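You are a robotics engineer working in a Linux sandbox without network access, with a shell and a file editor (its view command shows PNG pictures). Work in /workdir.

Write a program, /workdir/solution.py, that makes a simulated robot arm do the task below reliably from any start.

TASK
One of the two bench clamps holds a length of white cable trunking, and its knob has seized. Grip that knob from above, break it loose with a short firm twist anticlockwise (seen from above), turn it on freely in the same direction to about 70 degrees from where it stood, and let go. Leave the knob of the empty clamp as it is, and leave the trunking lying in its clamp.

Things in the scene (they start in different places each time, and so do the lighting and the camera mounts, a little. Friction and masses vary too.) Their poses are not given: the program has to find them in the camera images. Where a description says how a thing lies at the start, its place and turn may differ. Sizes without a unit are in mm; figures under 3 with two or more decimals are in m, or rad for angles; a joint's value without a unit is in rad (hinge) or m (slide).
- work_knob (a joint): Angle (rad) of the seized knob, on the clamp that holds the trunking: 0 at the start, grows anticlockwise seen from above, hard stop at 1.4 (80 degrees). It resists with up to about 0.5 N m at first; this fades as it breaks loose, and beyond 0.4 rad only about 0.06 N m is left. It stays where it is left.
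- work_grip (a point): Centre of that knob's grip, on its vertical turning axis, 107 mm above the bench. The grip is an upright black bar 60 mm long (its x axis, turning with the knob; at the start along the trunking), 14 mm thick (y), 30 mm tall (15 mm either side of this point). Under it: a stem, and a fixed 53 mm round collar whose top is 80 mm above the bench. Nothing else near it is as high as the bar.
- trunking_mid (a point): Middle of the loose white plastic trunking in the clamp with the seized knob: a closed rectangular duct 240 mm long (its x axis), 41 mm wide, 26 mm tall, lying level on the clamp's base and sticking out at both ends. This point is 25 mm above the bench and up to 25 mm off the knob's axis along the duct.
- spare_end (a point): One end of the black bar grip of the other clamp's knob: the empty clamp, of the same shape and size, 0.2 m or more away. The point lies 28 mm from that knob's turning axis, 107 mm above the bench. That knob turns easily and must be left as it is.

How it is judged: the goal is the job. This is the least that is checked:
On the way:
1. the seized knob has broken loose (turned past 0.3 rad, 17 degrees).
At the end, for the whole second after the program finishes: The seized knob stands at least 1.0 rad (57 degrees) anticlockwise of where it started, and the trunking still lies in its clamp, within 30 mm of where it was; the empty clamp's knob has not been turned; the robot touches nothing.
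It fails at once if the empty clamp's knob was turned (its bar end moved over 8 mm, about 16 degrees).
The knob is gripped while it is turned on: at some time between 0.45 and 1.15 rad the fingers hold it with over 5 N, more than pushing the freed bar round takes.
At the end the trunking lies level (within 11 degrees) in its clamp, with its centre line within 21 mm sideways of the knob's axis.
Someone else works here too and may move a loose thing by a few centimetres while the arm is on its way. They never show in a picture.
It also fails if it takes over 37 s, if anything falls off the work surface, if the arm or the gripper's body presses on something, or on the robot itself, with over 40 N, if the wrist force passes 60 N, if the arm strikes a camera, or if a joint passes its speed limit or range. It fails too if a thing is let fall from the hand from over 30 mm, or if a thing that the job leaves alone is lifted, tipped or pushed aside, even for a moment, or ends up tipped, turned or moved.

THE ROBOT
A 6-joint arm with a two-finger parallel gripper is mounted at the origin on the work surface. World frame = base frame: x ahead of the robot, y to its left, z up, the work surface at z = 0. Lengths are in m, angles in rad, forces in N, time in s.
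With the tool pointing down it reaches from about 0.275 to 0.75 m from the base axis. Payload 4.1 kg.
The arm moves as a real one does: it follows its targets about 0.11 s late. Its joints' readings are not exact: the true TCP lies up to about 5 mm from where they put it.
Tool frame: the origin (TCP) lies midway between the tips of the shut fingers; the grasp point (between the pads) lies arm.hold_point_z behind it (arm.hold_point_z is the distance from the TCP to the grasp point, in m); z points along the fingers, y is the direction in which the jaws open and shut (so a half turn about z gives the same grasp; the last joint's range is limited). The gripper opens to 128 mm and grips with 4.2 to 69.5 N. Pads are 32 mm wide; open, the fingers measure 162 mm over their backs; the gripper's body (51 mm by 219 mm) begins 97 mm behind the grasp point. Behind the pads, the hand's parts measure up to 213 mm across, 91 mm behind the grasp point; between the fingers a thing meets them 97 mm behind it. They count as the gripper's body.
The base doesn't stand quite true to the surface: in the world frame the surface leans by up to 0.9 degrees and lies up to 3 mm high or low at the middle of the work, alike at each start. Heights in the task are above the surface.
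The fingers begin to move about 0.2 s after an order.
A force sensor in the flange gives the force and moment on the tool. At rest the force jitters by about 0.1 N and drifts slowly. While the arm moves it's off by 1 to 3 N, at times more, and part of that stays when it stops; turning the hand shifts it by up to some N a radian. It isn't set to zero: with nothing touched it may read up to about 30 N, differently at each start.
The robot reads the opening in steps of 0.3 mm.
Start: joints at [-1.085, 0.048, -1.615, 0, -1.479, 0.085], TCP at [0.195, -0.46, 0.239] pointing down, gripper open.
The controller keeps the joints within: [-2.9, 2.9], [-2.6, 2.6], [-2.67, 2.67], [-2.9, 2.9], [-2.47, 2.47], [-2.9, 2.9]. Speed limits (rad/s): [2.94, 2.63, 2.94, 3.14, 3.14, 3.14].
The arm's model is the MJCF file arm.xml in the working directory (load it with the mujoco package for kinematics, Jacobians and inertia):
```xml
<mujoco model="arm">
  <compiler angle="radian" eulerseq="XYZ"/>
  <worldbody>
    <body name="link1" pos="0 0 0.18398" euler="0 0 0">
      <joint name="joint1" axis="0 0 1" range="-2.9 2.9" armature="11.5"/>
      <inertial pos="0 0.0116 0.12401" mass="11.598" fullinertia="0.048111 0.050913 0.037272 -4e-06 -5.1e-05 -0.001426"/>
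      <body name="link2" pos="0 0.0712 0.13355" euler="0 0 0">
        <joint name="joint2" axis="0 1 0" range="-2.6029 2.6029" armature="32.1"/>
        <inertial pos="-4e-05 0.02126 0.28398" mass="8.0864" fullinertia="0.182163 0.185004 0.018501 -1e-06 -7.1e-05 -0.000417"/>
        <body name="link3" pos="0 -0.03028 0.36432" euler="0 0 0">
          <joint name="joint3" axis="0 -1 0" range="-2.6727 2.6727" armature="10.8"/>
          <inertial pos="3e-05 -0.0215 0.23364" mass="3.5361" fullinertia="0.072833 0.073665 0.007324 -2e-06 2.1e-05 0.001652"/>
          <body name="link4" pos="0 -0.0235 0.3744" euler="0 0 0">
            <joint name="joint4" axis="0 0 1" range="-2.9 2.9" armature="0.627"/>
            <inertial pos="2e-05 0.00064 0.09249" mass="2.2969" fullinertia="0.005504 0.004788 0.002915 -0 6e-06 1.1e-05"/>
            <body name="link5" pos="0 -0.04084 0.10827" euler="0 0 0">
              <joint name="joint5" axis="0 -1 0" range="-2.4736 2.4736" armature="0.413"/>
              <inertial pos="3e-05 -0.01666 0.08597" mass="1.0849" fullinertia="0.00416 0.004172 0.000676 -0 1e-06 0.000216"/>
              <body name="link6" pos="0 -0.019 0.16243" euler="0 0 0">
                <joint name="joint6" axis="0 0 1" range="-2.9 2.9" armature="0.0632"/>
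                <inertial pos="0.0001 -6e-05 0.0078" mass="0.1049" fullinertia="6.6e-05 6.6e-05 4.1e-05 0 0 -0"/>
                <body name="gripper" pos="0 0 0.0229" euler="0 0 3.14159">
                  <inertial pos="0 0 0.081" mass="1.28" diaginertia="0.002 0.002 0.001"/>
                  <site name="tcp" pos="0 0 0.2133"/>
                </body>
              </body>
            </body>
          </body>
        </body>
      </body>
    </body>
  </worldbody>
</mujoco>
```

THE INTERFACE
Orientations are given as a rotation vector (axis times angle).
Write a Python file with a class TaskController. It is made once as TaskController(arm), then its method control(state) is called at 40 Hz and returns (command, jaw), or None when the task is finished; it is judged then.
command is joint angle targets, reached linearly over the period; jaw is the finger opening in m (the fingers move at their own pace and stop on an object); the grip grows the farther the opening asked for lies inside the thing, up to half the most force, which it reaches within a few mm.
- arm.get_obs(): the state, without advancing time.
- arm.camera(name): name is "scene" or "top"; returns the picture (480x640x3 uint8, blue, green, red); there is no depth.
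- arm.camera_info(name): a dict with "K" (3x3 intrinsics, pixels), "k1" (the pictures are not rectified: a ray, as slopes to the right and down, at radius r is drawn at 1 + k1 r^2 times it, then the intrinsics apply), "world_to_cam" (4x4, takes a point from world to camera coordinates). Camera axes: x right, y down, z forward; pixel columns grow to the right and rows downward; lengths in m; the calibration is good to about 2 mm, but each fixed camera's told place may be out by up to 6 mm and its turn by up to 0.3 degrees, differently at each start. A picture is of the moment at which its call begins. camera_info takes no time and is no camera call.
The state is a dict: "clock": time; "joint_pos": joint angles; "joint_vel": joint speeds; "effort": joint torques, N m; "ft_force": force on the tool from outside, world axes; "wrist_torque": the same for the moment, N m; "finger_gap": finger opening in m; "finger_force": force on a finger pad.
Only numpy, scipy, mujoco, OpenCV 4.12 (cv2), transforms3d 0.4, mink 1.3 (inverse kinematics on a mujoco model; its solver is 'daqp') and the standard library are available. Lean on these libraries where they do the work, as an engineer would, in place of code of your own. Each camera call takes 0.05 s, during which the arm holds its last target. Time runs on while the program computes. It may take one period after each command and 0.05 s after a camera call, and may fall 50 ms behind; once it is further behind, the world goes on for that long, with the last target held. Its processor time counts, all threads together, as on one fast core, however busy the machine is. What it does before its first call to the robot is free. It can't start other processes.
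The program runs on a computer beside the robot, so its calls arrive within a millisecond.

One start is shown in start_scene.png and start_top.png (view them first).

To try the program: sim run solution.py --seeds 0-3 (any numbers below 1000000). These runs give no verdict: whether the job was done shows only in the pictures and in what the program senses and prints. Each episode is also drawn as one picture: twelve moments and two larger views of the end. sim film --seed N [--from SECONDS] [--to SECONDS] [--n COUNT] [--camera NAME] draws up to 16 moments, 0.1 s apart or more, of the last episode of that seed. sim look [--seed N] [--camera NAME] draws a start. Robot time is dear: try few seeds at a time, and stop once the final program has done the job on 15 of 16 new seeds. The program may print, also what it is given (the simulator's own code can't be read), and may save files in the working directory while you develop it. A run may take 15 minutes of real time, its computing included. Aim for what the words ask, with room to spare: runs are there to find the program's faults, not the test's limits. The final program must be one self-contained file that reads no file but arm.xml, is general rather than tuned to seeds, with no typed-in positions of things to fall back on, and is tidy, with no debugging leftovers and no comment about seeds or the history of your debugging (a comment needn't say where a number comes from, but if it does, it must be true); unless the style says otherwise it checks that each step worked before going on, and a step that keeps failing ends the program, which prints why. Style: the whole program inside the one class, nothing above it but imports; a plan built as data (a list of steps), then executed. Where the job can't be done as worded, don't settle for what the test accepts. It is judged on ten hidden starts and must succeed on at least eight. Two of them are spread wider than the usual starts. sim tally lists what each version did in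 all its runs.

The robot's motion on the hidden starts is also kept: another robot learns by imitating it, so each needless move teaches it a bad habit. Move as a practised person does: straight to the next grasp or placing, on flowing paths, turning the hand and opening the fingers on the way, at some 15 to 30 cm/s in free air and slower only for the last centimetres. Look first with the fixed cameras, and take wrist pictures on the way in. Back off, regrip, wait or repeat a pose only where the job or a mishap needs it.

View /workdir/start_scene.png

View /workdir/start_top.png

```bash
cd /workdir; ls -la; cat arm.xml; sim --help; nproc
```

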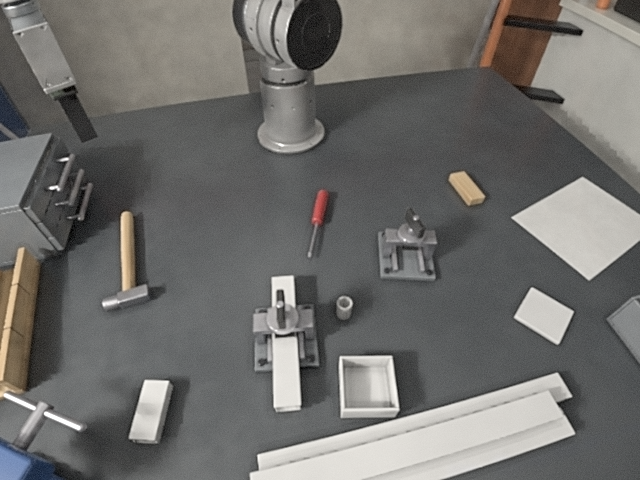

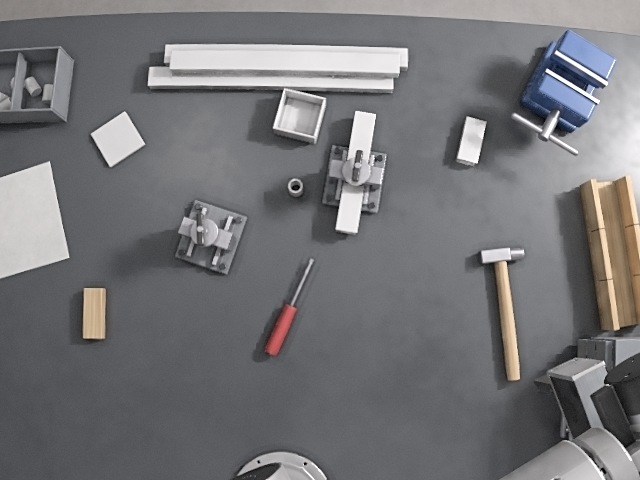

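```text
total 836
drwxr-xr-x  3 agent agent   4096 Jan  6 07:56 .
drwxr-xr-x 23 root  root    4096 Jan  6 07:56 ..
-rw-r--r--  1 agent agent   2093 Jan  1  1970 arm.xml
drwxr-xr-x  2 agent agent   4096 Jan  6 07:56 pics
-rw-r--r--  1 agent agent 453793 Jan  1  1970 start_scene.png
-rw-r--r--  1 agent agent 383457 Jan  1  1970 start_top.png
<mujoco model="arm">
  <compiler angle="radian" eulerseq="XYZ"/>
  <worldbody>
    <body name="link1" pos="0 0 0.18398" euler="0 0 0">
      <joint name="joint1" axis="0 0 1" range="-2.9 2.9" armature="11.5"/>
      <inertial pos="0 0.0116 0.12401" mass="11.598" fullinertia="0.048111 0.050913 0.037272 -4e-06 -5.1e-05 -0.001426"/>
      <body name="link2" pos="0 0.0712 0.13355" euler="0 0 0">
        <joint name="joint2" axis="0 1 0" range="-2.6029 2.6029" armature="32.1"/>
        <inertial pos="-4e-05 0.02126 0.28398" mass="8.0864" fullinertia="0.182163 0.185004 0.018501 -1e-06 -7.1e-05 -0.000417"/>
        <body name="link3" pos="0 -0.03028 0.36432" euler="0 0 0">
          <joint name="joint3" axis="0 -1 0" range="-2.6727 2.6727" armature="10.8"/>
          <inertial pos="3e-05 -0.0215 0.23364" mass="3.5361" fullinertia="0.072833 0.073665 0.007324 -2e-06 2.1e-05 0.001652"/>
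          <body name="link4" pos="0 -0.0235 0.3744" euler="0 0 0">
            <joint name="joint4" axis="0 0 1" range="-2.9 2.9" armature="0.627"/>
            <inertial pos="2e-05 0.00064 0.09249" mass="2.2969" fullinertia="0.005504 0.004788 0.002915 -0 6e-06 1.1e-05"/>
            <body name="link5" pos="0 -0.04084 0.10827" euler="0 0 0">
              <joint name="joint5" axis="0 -1 0" range="-2.4736 2.4736" armature="0.413"/>
              <inertial pos="3e-05 -0.01666 0.08597" mass="1.0849" fullinertia="0.00416 0.004172 0.000676 -0 1e-06 0.000216"/>
              <body name="link6" pos="0 -0.019 0.16243" euler="0 0 0">
                <joint name="joint6" axis="0 0 1" range="-2.9 2.9" armature="0.0632"/>
                <inertial pos="0.0001 -6e-05 0.0078" mass="0.1049" fullinertia="6.6e-05 6.6e-05 4.1e-05 0 0 -0"/>
                <body name="gripper" pos="0 0 0.0229" euler="0 0 3.14159">
                  <inertial pos="0 0 0.081" mass="1.28" diaginertia="0.002 0.002 0.001"/>
                  <site name="tcp" pos="0 0 0.2133"/>
                </body>
              </body>
            </body>
          </body>
        </body>
      </body>
    </body>
  </worldbody>
</mujoco>usage: sim [-h] {run,look,film,tally} ...

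positional arguments:
  {run,look,film,tally}

options:
  -h, --help            show this help message and exit
4
```

```bash
cd /workdir; sim run --help; sim look --help; sim film --help; ls pics; cat > probe.py <<'E'
import numpy as np, cv2, pickle, os, time
class TaskController:
    def __init__(s, arm):
        s.arm=arm
        d={n:(arm.camera(n),arm.camera_info(n)) for n in ("scene","top")}
        d['obs']=arm.get_obs()
        print(d['scene'][1],d['top'][1],d['obs'],arm.hold_point_z,[a for a in dir(arm) if a[0]!='_'])
        os.makedirs('data',exist_ok=True)
        pickle.dump(d,open('data/%d.pkl'%time.time_ns(),'wb'))
    def control(s,st): return None
E
sim run probe.py --seeds 0-1; ls data pics
```

```text
usage: sim run [-h] [--seeds SEEDS] [--film] program

positional arguments:
  program

options:
  -h, --help     show this help message and exit
  --seeds SEEDS
  --film
usage: sim look [-h] [--seed SEED] [--camera CAMERA]

options:
  -h, --help       show this help message and exit
  --seed SEED
  --camera CAMERA
usage: sim film [-h] [--seed SEED] [--from START] [--to STOP] [--n N]
                [--camera CAMERA]

options:
  -h, --help       show this help message and exit
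  --seed SEED
  --from START
  --to STOP
  --n N
  --camera CAMERA
seed 0: ran (1.4 s)
  peaks (forces smoothed over 0.04 s; joint_speed as a share of its limit): {'wrist_N': 0.02, 'joint_speed': 0.0}
  printed:
    {'K': array([[358.38756806,   0.        , 312.82507999],
           [  0.        , 358.38756806, 236.98104405],
           [  0.        ,   0.        ,   1.        ]]), 'k1': -0.06857013964034078, 'world_to_cam': array([[ 0.13632497,  0.99065219,  0.0048716 , -0.0114438 ],
           [ 0.79135749, -0.10593887, -0.60210487, -0.35384546],
           [-0.59596042,  0.0859371 , -0.79840215,  1.06123038],
           [ 0.        ,  0.        ,  0.        ,  1.        ]])} {'K': array([[643.16685631,   0.        , 321.96779139],
           [  0.        , 643.16685631, 243.06422895],
           [  0.        ,   0.        ,   1.        ]]), 'k1': -0.21921222848067234, 'world_to_cam': array([[-0.00732771, -0.99996897,  0.002892  , -0.06957787],
           [-0.98654685,  0.00675696, -0.16333909,  0.53321416],
           [ 0.16331448, -0.00405   , -0.98656575,  1.15545633],
           [ 0.        ,  0.        ,  0.        ,  1.        ]])} {'clock': 0.1, 'joint_pos': array([-1.08509372e+00,  4.81881704e-02, -1.61451069e+00,  8.08754518e-05,
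           -1.47893836e+00,  8.49018994e-02]), 'joint_vel': array([ 0.00049526, -0.00053566,  0.00077818,  0.00060351,  0.0001207 ,
            0.00077726]), 'effort': array([-5.14431266e-02, -3.71539344e+01,  3.21136207e+01, -1.45221911e+00,
            6.12468898e-02,  3.63089483e-02]), 'ft_force': array([ 3.32887776,  5.67932457, -9.68640914]), 'wrist_torque': array([ 0.18377496, -0.02247977,  0.04948796]), 'finger_force': 0.0, 'finger_gap': 0.128512} 0.0115 ['Unreachable', 'camera', 'camera_info', 'get_obs', 'hold_point_z']
seed 1: ran (1.4 s)
  peaks (forces smoothed over 0.04 s; joint_speed as a share of its limit): {'wrist_N': 0.02, 'joint_speed': 0.0}
  printed:
    {'K': array([[358.38756806,   0.        , 312.82507999],
           [  0.        , 358.38756806, 236.98104405],
           [  0.        ,   0.        ,   1.        ]]), 'k1': -0.06857013964034078, 'world_to_cam': array([[ 0.20706812,  0.97829844,  0.0074139 , -0.05851818],
           [ 0.75758567, -0.15554756, -0.63393131, -0.33854073],
           [-0.6190208 ,  0.13688363, -0.77335382,  1.0475634 ],
           [ 0.        ,  0.        ,  0.        ,  1.        ]])} {'K': array([[643.16685631,   0.        , 321.96779139],
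           [  0.        , 643.16685631, 243.06422895],
           [  0.        ,   0.        ,   1.        ]]), 'k1': -0.21921222848067234, 'world_to_cam': array([[-1.98955324e-02, -9.99797276e-01, -3.09446023e-03,
            -4.76780820e-02],
           [-9.84913695e-01,  2.01313123e-02, -1.71871299e-01,
             5.30070437e-01],
           [ 1.71898752e-01, -3.71694741e-04, -9.85114552e-01,
             1.17470066e+00],
           [ 0.00000000e+00,  0.00000000e+00,  0.00000000e+00,
             1.00000000e+00]])} {'clock': 0.1, 'joint_pos': array([-1.08510037e+00,  4.81881736e-02, -1.61451170e+00,  8.93319743e-05,
           -1.47894492e+00,  8.49020562e-02]), 'joint_vel': array([ 0.00092648, -0.00019703,  0.00170777,  0.00173167,  0.00033985,
            0.00051493]), 'effort': array([-1.36082869e-01, -3.70886903e+01,  3.21120746e+01, -1.35401988e+00,
           -1.91464442e-02,  6.74480796e-02]), 'ft_force': array([ 0.94793746, -6.01359242, -2.47827888]), 'wrist_torque': array([ 0.01309309,  0.00718518, -0.00204134]), 'finger_force': 0.0, 'finger_gap': 0.128512} 0.0115 ['Unreachable', 'camera', 'camera_info', 'get_obs', 'hold_point_z']
2 run
data:
1799222359826063860.pkl
1799222359971124528.pkl

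pics:
```

```bash
cd /workdir; sed -i '/print(/d' probe.py; sim run probe.py --seeds 2-23 | grep -c ran; ls data | wc -l; ls . pics; cat > m.py <<'E'
import pickle,glob,cv2,numpy as np
D=[pickle.load(open(f,'rb')) for f in sorted(glob.glob('data/*.pkl'))]
for n in ('top','scene'):
  for k in range(2):
    im=[cv2.resize(d[n][0],(480,360),interpolation=cv2.INTER_AREA) for d in D[12*k:12*k+12]]
    cv2.imwrite(f'pics/m_{n}{k}.png',np.vstack([np.hstack(im[4*i:4*i+4]) for i in range(3)]))
for d in D:
  print([np.linalg.inv(d[n][1]['world_to_cam'])[:3,3].round(3) for n in ('top','scene')])
E
python3 m.py
```

```text
22
24
.:
arm.xml
data
pics
probe.py
start_scene.png
start_top.png

pics:
[array([ 0.337, -0.068,  1.227]), array([ 0.914, -0.117,  0.634])]
[array([ 0.319, -0.058,  1.248]), array([ 0.917, -0.139,  0.596])]
[array([ 0.32 , -0.071,  1.252]), array([ 0.93 , -0.102,  0.621])]
[array([ 0.331, -0.041,  1.254]), array([ 0.933, -0.111,  0.62 ])]
[array([ 0.344, -0.058,  1.255]), array([ 0.933, -0.127,  0.621])]
[array([ 0.329, -0.046,  1.239]), array([ 0.92, -0.13,  0.62])]
[array([ 0.351, -0.049,  1.244]), array([ 0.948, -0.118,  0.595])]
[array([ 0.316, -0.067,  1.232]), array([ 0.909, -0.135,  0.595])]
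[array([ 0.356, -0.072,  1.242]), array([ 0.916, -0.123,  0.627])]
[array([ 0.33 , -0.059,  1.253]), array([ 0.922, -0.11 ,  0.607])]
[array([ 0.326, -0.066,  1.259]), array([ 0.909, -0.101,  0.619])]
[array([ 0.353, -0.061,  1.255]), array([ 0.938, -0.116,  0.624])]
[array([ 0.356, -0.068,  1.259]), array([ 0.917, -0.112,  0.618])]
[array([ 0.339, -0.051,  1.241]), array([ 0.921, -0.112,  0.63 ])]
[array([ 0.35 , -0.058,  1.246]), array([ 0.933, -0.128,  0.614])]
[array([ 0.33 , -0.081,  1.25 ]), array([ 0.938, -0.121,  0.607])]
[array([ 0.327, -0.054,  1.254]), array([ 0.916, -0.142,  0.606])]
[array([ 0.357, -0.046,  1.239]), array([ 0.927, -0.133,  0.619])]
[array([ 0.34 , -0.075,  1.251]), array([ 0.927, -0.114,  0.6  ])]
[array([ 0.353, -0.066,  1.247]), array([ 0.943, -0.123,  0.61 ])]
[array([ 0.352, -0.041,  1.255]), array([ 0.926, -0.132,  0.636])]
[array([ 0.351, -0.042,  1.238]), array([ 0.915, -0.137,  0.635])]
[array([ 0.324, -0.07 ,  1.225]), array([ 0.926, -0.101,  0.628])]
[array([ 0.342, -0.054,  1.261]), array([ 0.921, -0.113,  0.61 ])]
```

View /workdir/pics/m_top0.png

View /workdir/pics/m_top1.png

View /workdir/pics/m_scene0.png

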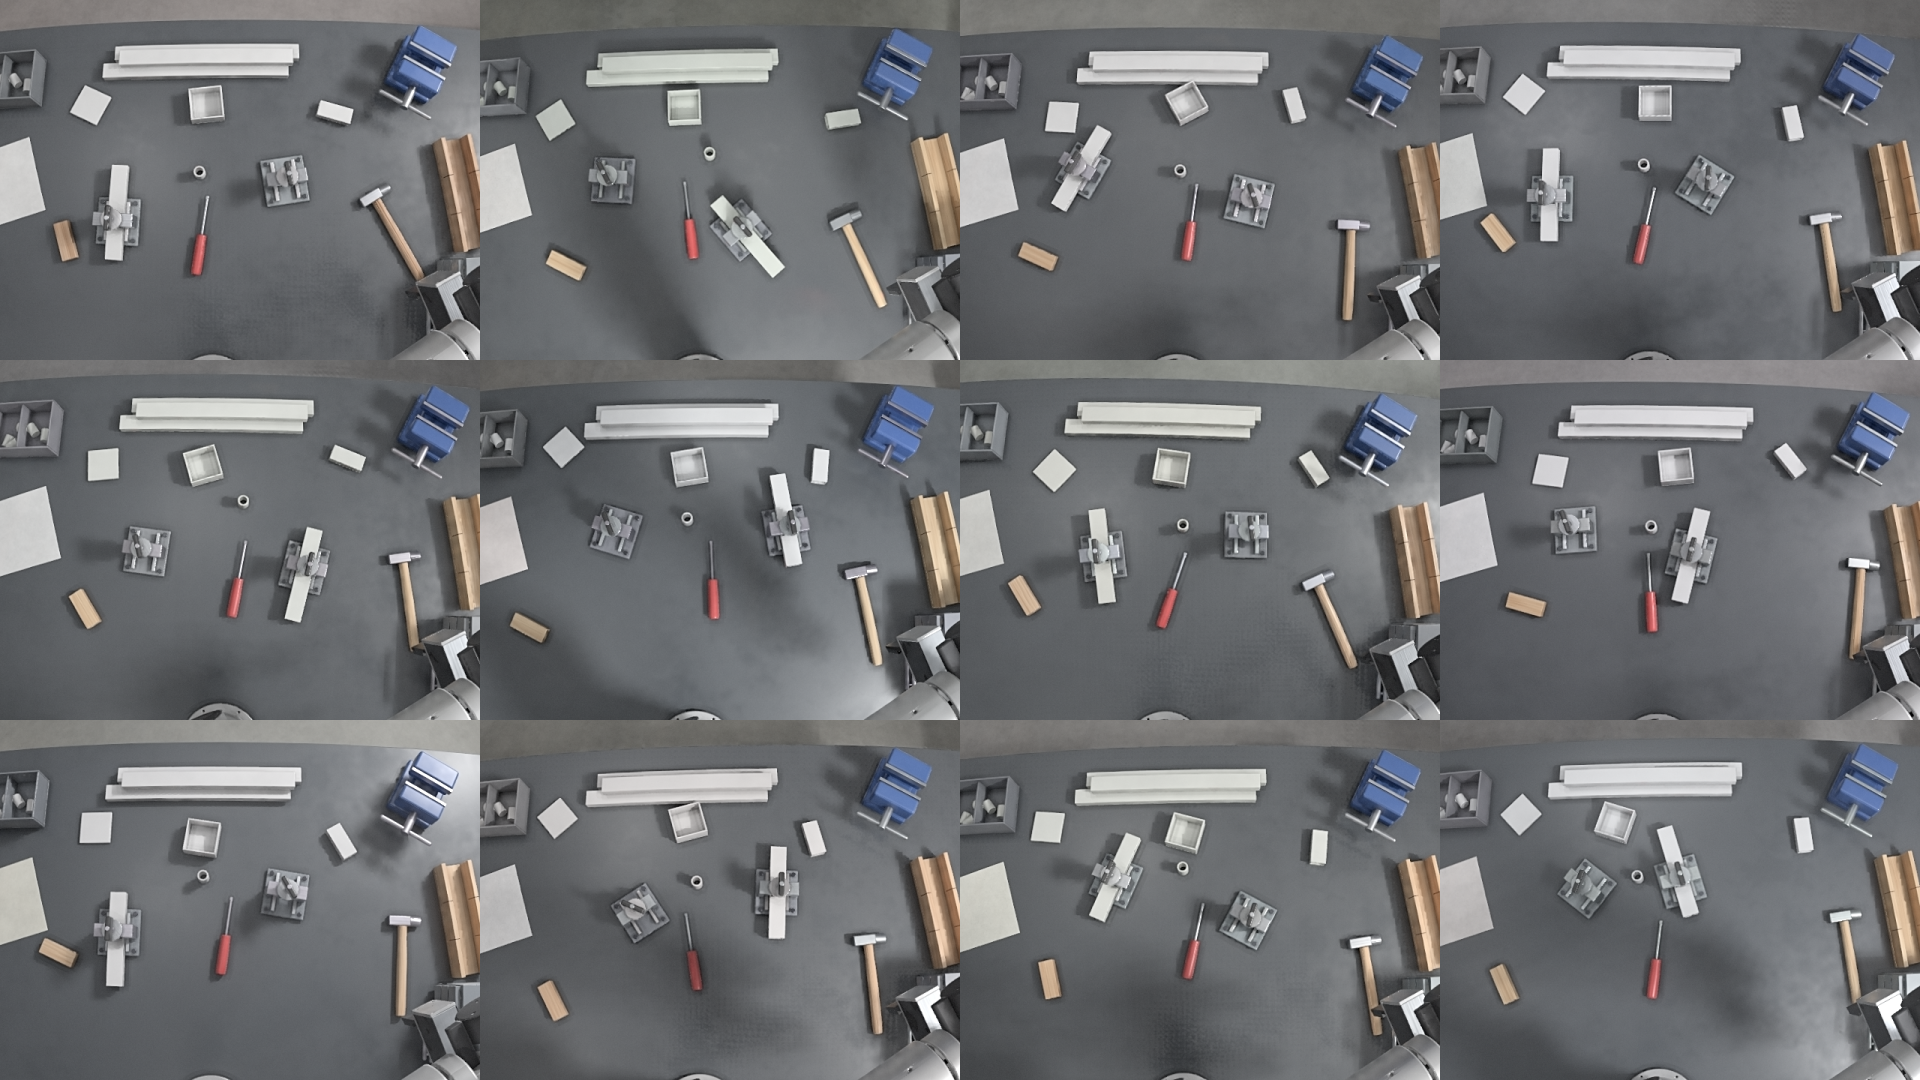

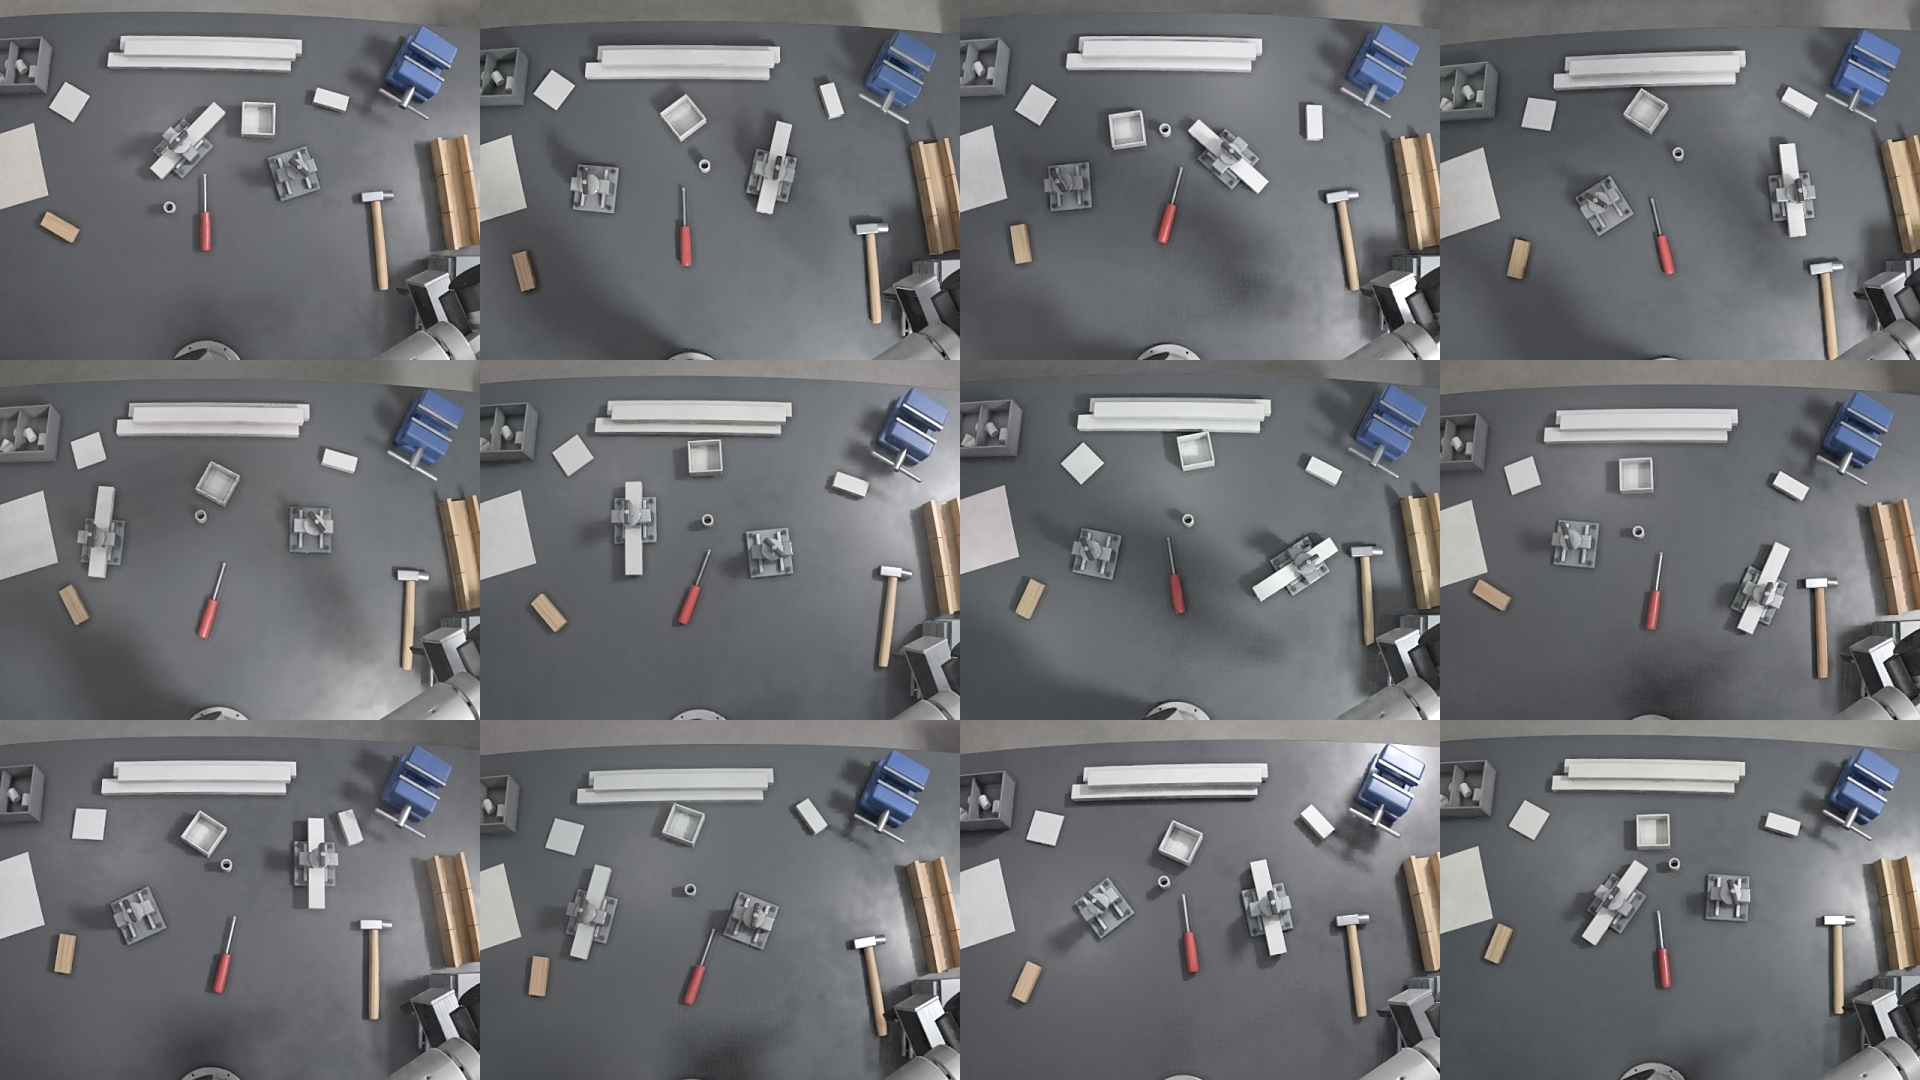

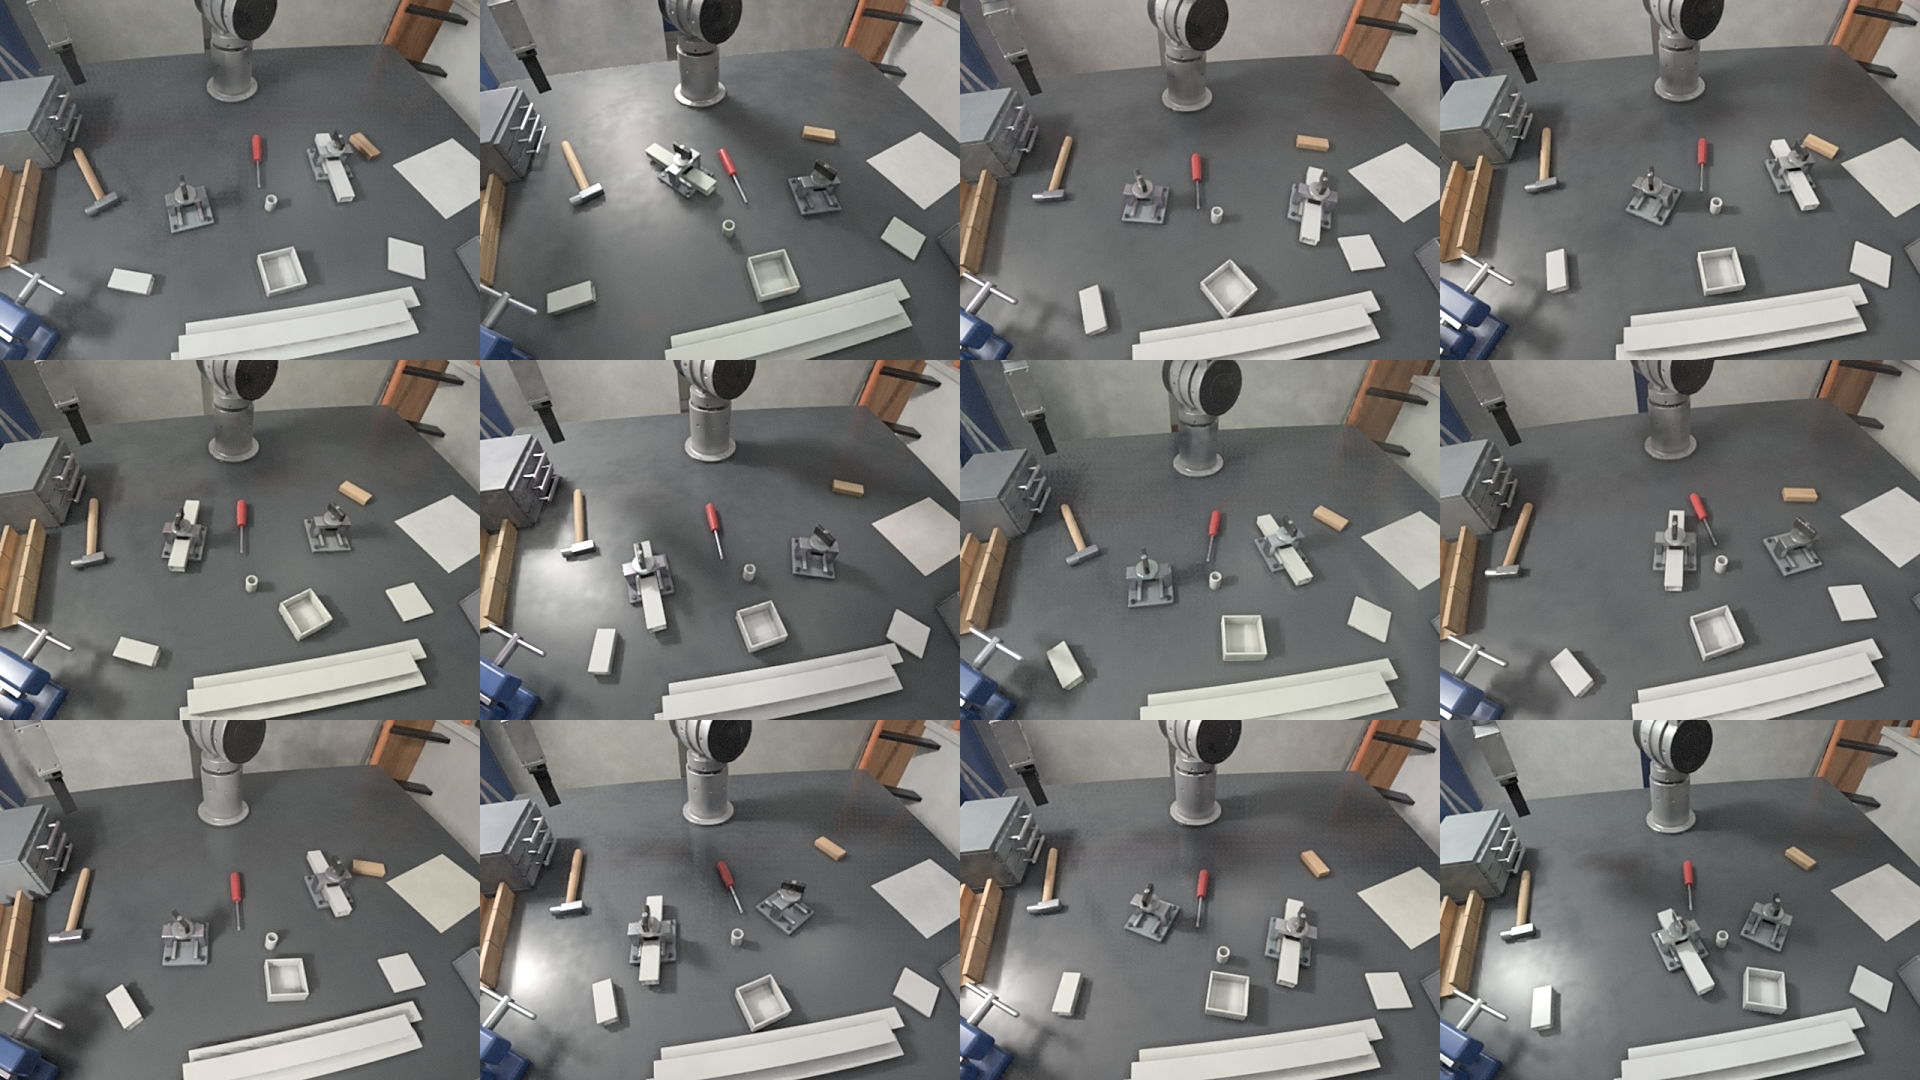

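```bash
cd /workdir; cat > v.py <<'E'
import pickle,glob,cv2,numpy as np,time
D=[pickle.load(open(f,'rb')) for f in sorted(glob.glob('data/*.pkl'))]
def proj(info,P):
    T=info['world_to_cam'];c=P@T[:3,:3].T+T[:3,3];s=c[...,:2]/c[...,2:]
    s=s*(1+info['k1']*(s**2).sum(-1,keepdims=True));K=info['K']
    return s*[K[0,0],K[1,1]]+K[:2,2]
def samp(img,info,P,it=cv2.INTER_LINEAR):
    return cv2.remap(img,proj(info,P).astype(np.float32),None,it,borderMode=cv2.BORDER_REPLICATE)
def duct(d):
    img,info=d['top'];g=img.min(2).astype(np.float32)
    r=.003;u=np.arange(-.62,.62,r);best=[]
    X,Y=np.meshgrid(u+.45,u);plan=samp(np.log(g+10),info,np.dstack([X,Y,X*0+.038]))
    n=len(u)
    for a in np.arange(-90,90,3):
        M=cv2.getRotationMatrix2D(((n-1)/2,(n-1)/2),float(a),1);w=cv2.warpAffine(plan,M,(n,n),borderMode=cv2.BORDER_REPLICATE)
        def box(l,wd):return cv2.blur(w,(l,wd))
        sh=lambda im,dx,dy:np.roll(im,(-dy,-dx),(0,1))
        A=box(9,11);B=box(9,3);C=box(3,11)
        terms=[]
        for s in(-1,1):
            core=sh(A,s*34,0)
            terms+=[core-sh(B,s*34,10),core-sh(B,s*34,-10),core-sh(C,s*43,0),sh(A,s*24,0)-sh(B,s*24,10),sh(A,s*24,0)-sh(B,s*24,-10)]
        S=np.min(terms,0)*.5+np.mean(terms,0)*.5
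        _,m,_,p=cv2.minMaxLoc(S);q=cv2.invertAffineTransform(M)@[p[0],p[1],1]
        best.append((m,u[0]+.45+q[0]*r,u[0]+q[1]*r,np.radians(a)))
    best.sort(reverse=True);b=best[0]
    sec=next(c for c in best if np.hypot(c[1]-b[1],c[2]-b[2])>.05)
    return b,sec[0]
if __name__=='__main__':
    R=[];T=[];S=[]
    for d in D:
        t=time.time();b,s=duct(d);print(np.round(b,3),round(s,2),round(time.time()-t,2));R.append(b)
        for n,L,h in(('top',T,50),('scene',S,50)):
            c=proj(d[n][1],np.array([b[1],b[2],.07]))
            L.append(cv2.resize(cv2.getRectSubPix(d[n][0],(2*h,2*h),tuple(c)),(480,480),interpolation=cv2.INTER_CUBIC))
    pickle.dump(R,open('ducts.pk','wb'))
    for n,im in(('top',T),('scene',S)):
        cv2.imwrite(f'pics/z_{n}.png',np.vstack([np.hstack(im[4*i:4*i+4]) for i in range(3)]))
E
python3 v.py
```

View /workdir/pics/z_top.png

View /workdir/pics/z_scene.png

```text
[ 0.73   0.458  0.241 -0.052] 0.29 0.47
[ 0.762  0.397 -0.119  0.681] 0.37 0.45
[ 0.903  0.569  0.264 -0.471] 0.39 0.45
[0.751 0.499 0.265 0.   ] 0.38 0.48
[ 0.796  0.436 -0.207 -0.262] 0.36 0.61
[ 0.807  0.582 -0.236  0.157] 0.35 0.54
[0.742 0.488 0.171 0.157] 0.33 0.49
[ 0.888  0.497 -0.071 -0.209] 0.38 0.63
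[0.785 0.445 0.241 0.   ] 0.41 0.63
[ 0.833  0.566 -0.209 -0.052] 0.42 0.65
[ 0.731  0.598  0.175 -0.419] 0.44 0.64
[ 0.641  0.607 -0.052  0.314] 0.39 0.58
[ 0.709  0.614  0.068 -0.733] 0.3 0.45
[ 0.815  0.567 -0.205 -0.209] 0.36 0.45
[ 0.788  0.578 -0.138  0.838] 0.46 0.48
[ 0.79   0.514 -0.341  0.052] 0.33 0.5
[ 0.662  0.537  0.321 -0.052] 0.3 0.51
[0.625 0.556 0.181 0.052] 0.36 0.47
[ 0.768  0.452 -0.294 -0.995] 0.35 0.54
[ 0.791  0.426 -0.278 -0.419] 0.51 0.48
[ 0.734  0.622 -0.278  0.   ] 0.33 0.48
[ 0.732  0.526  0.257 -0.262] 0.41 0.52
[ 0.853  0.513 -0.219  0.209] 0.54 0.62
[ 0.878  0.508  0.103 -0.576] 0.38 0.63
```

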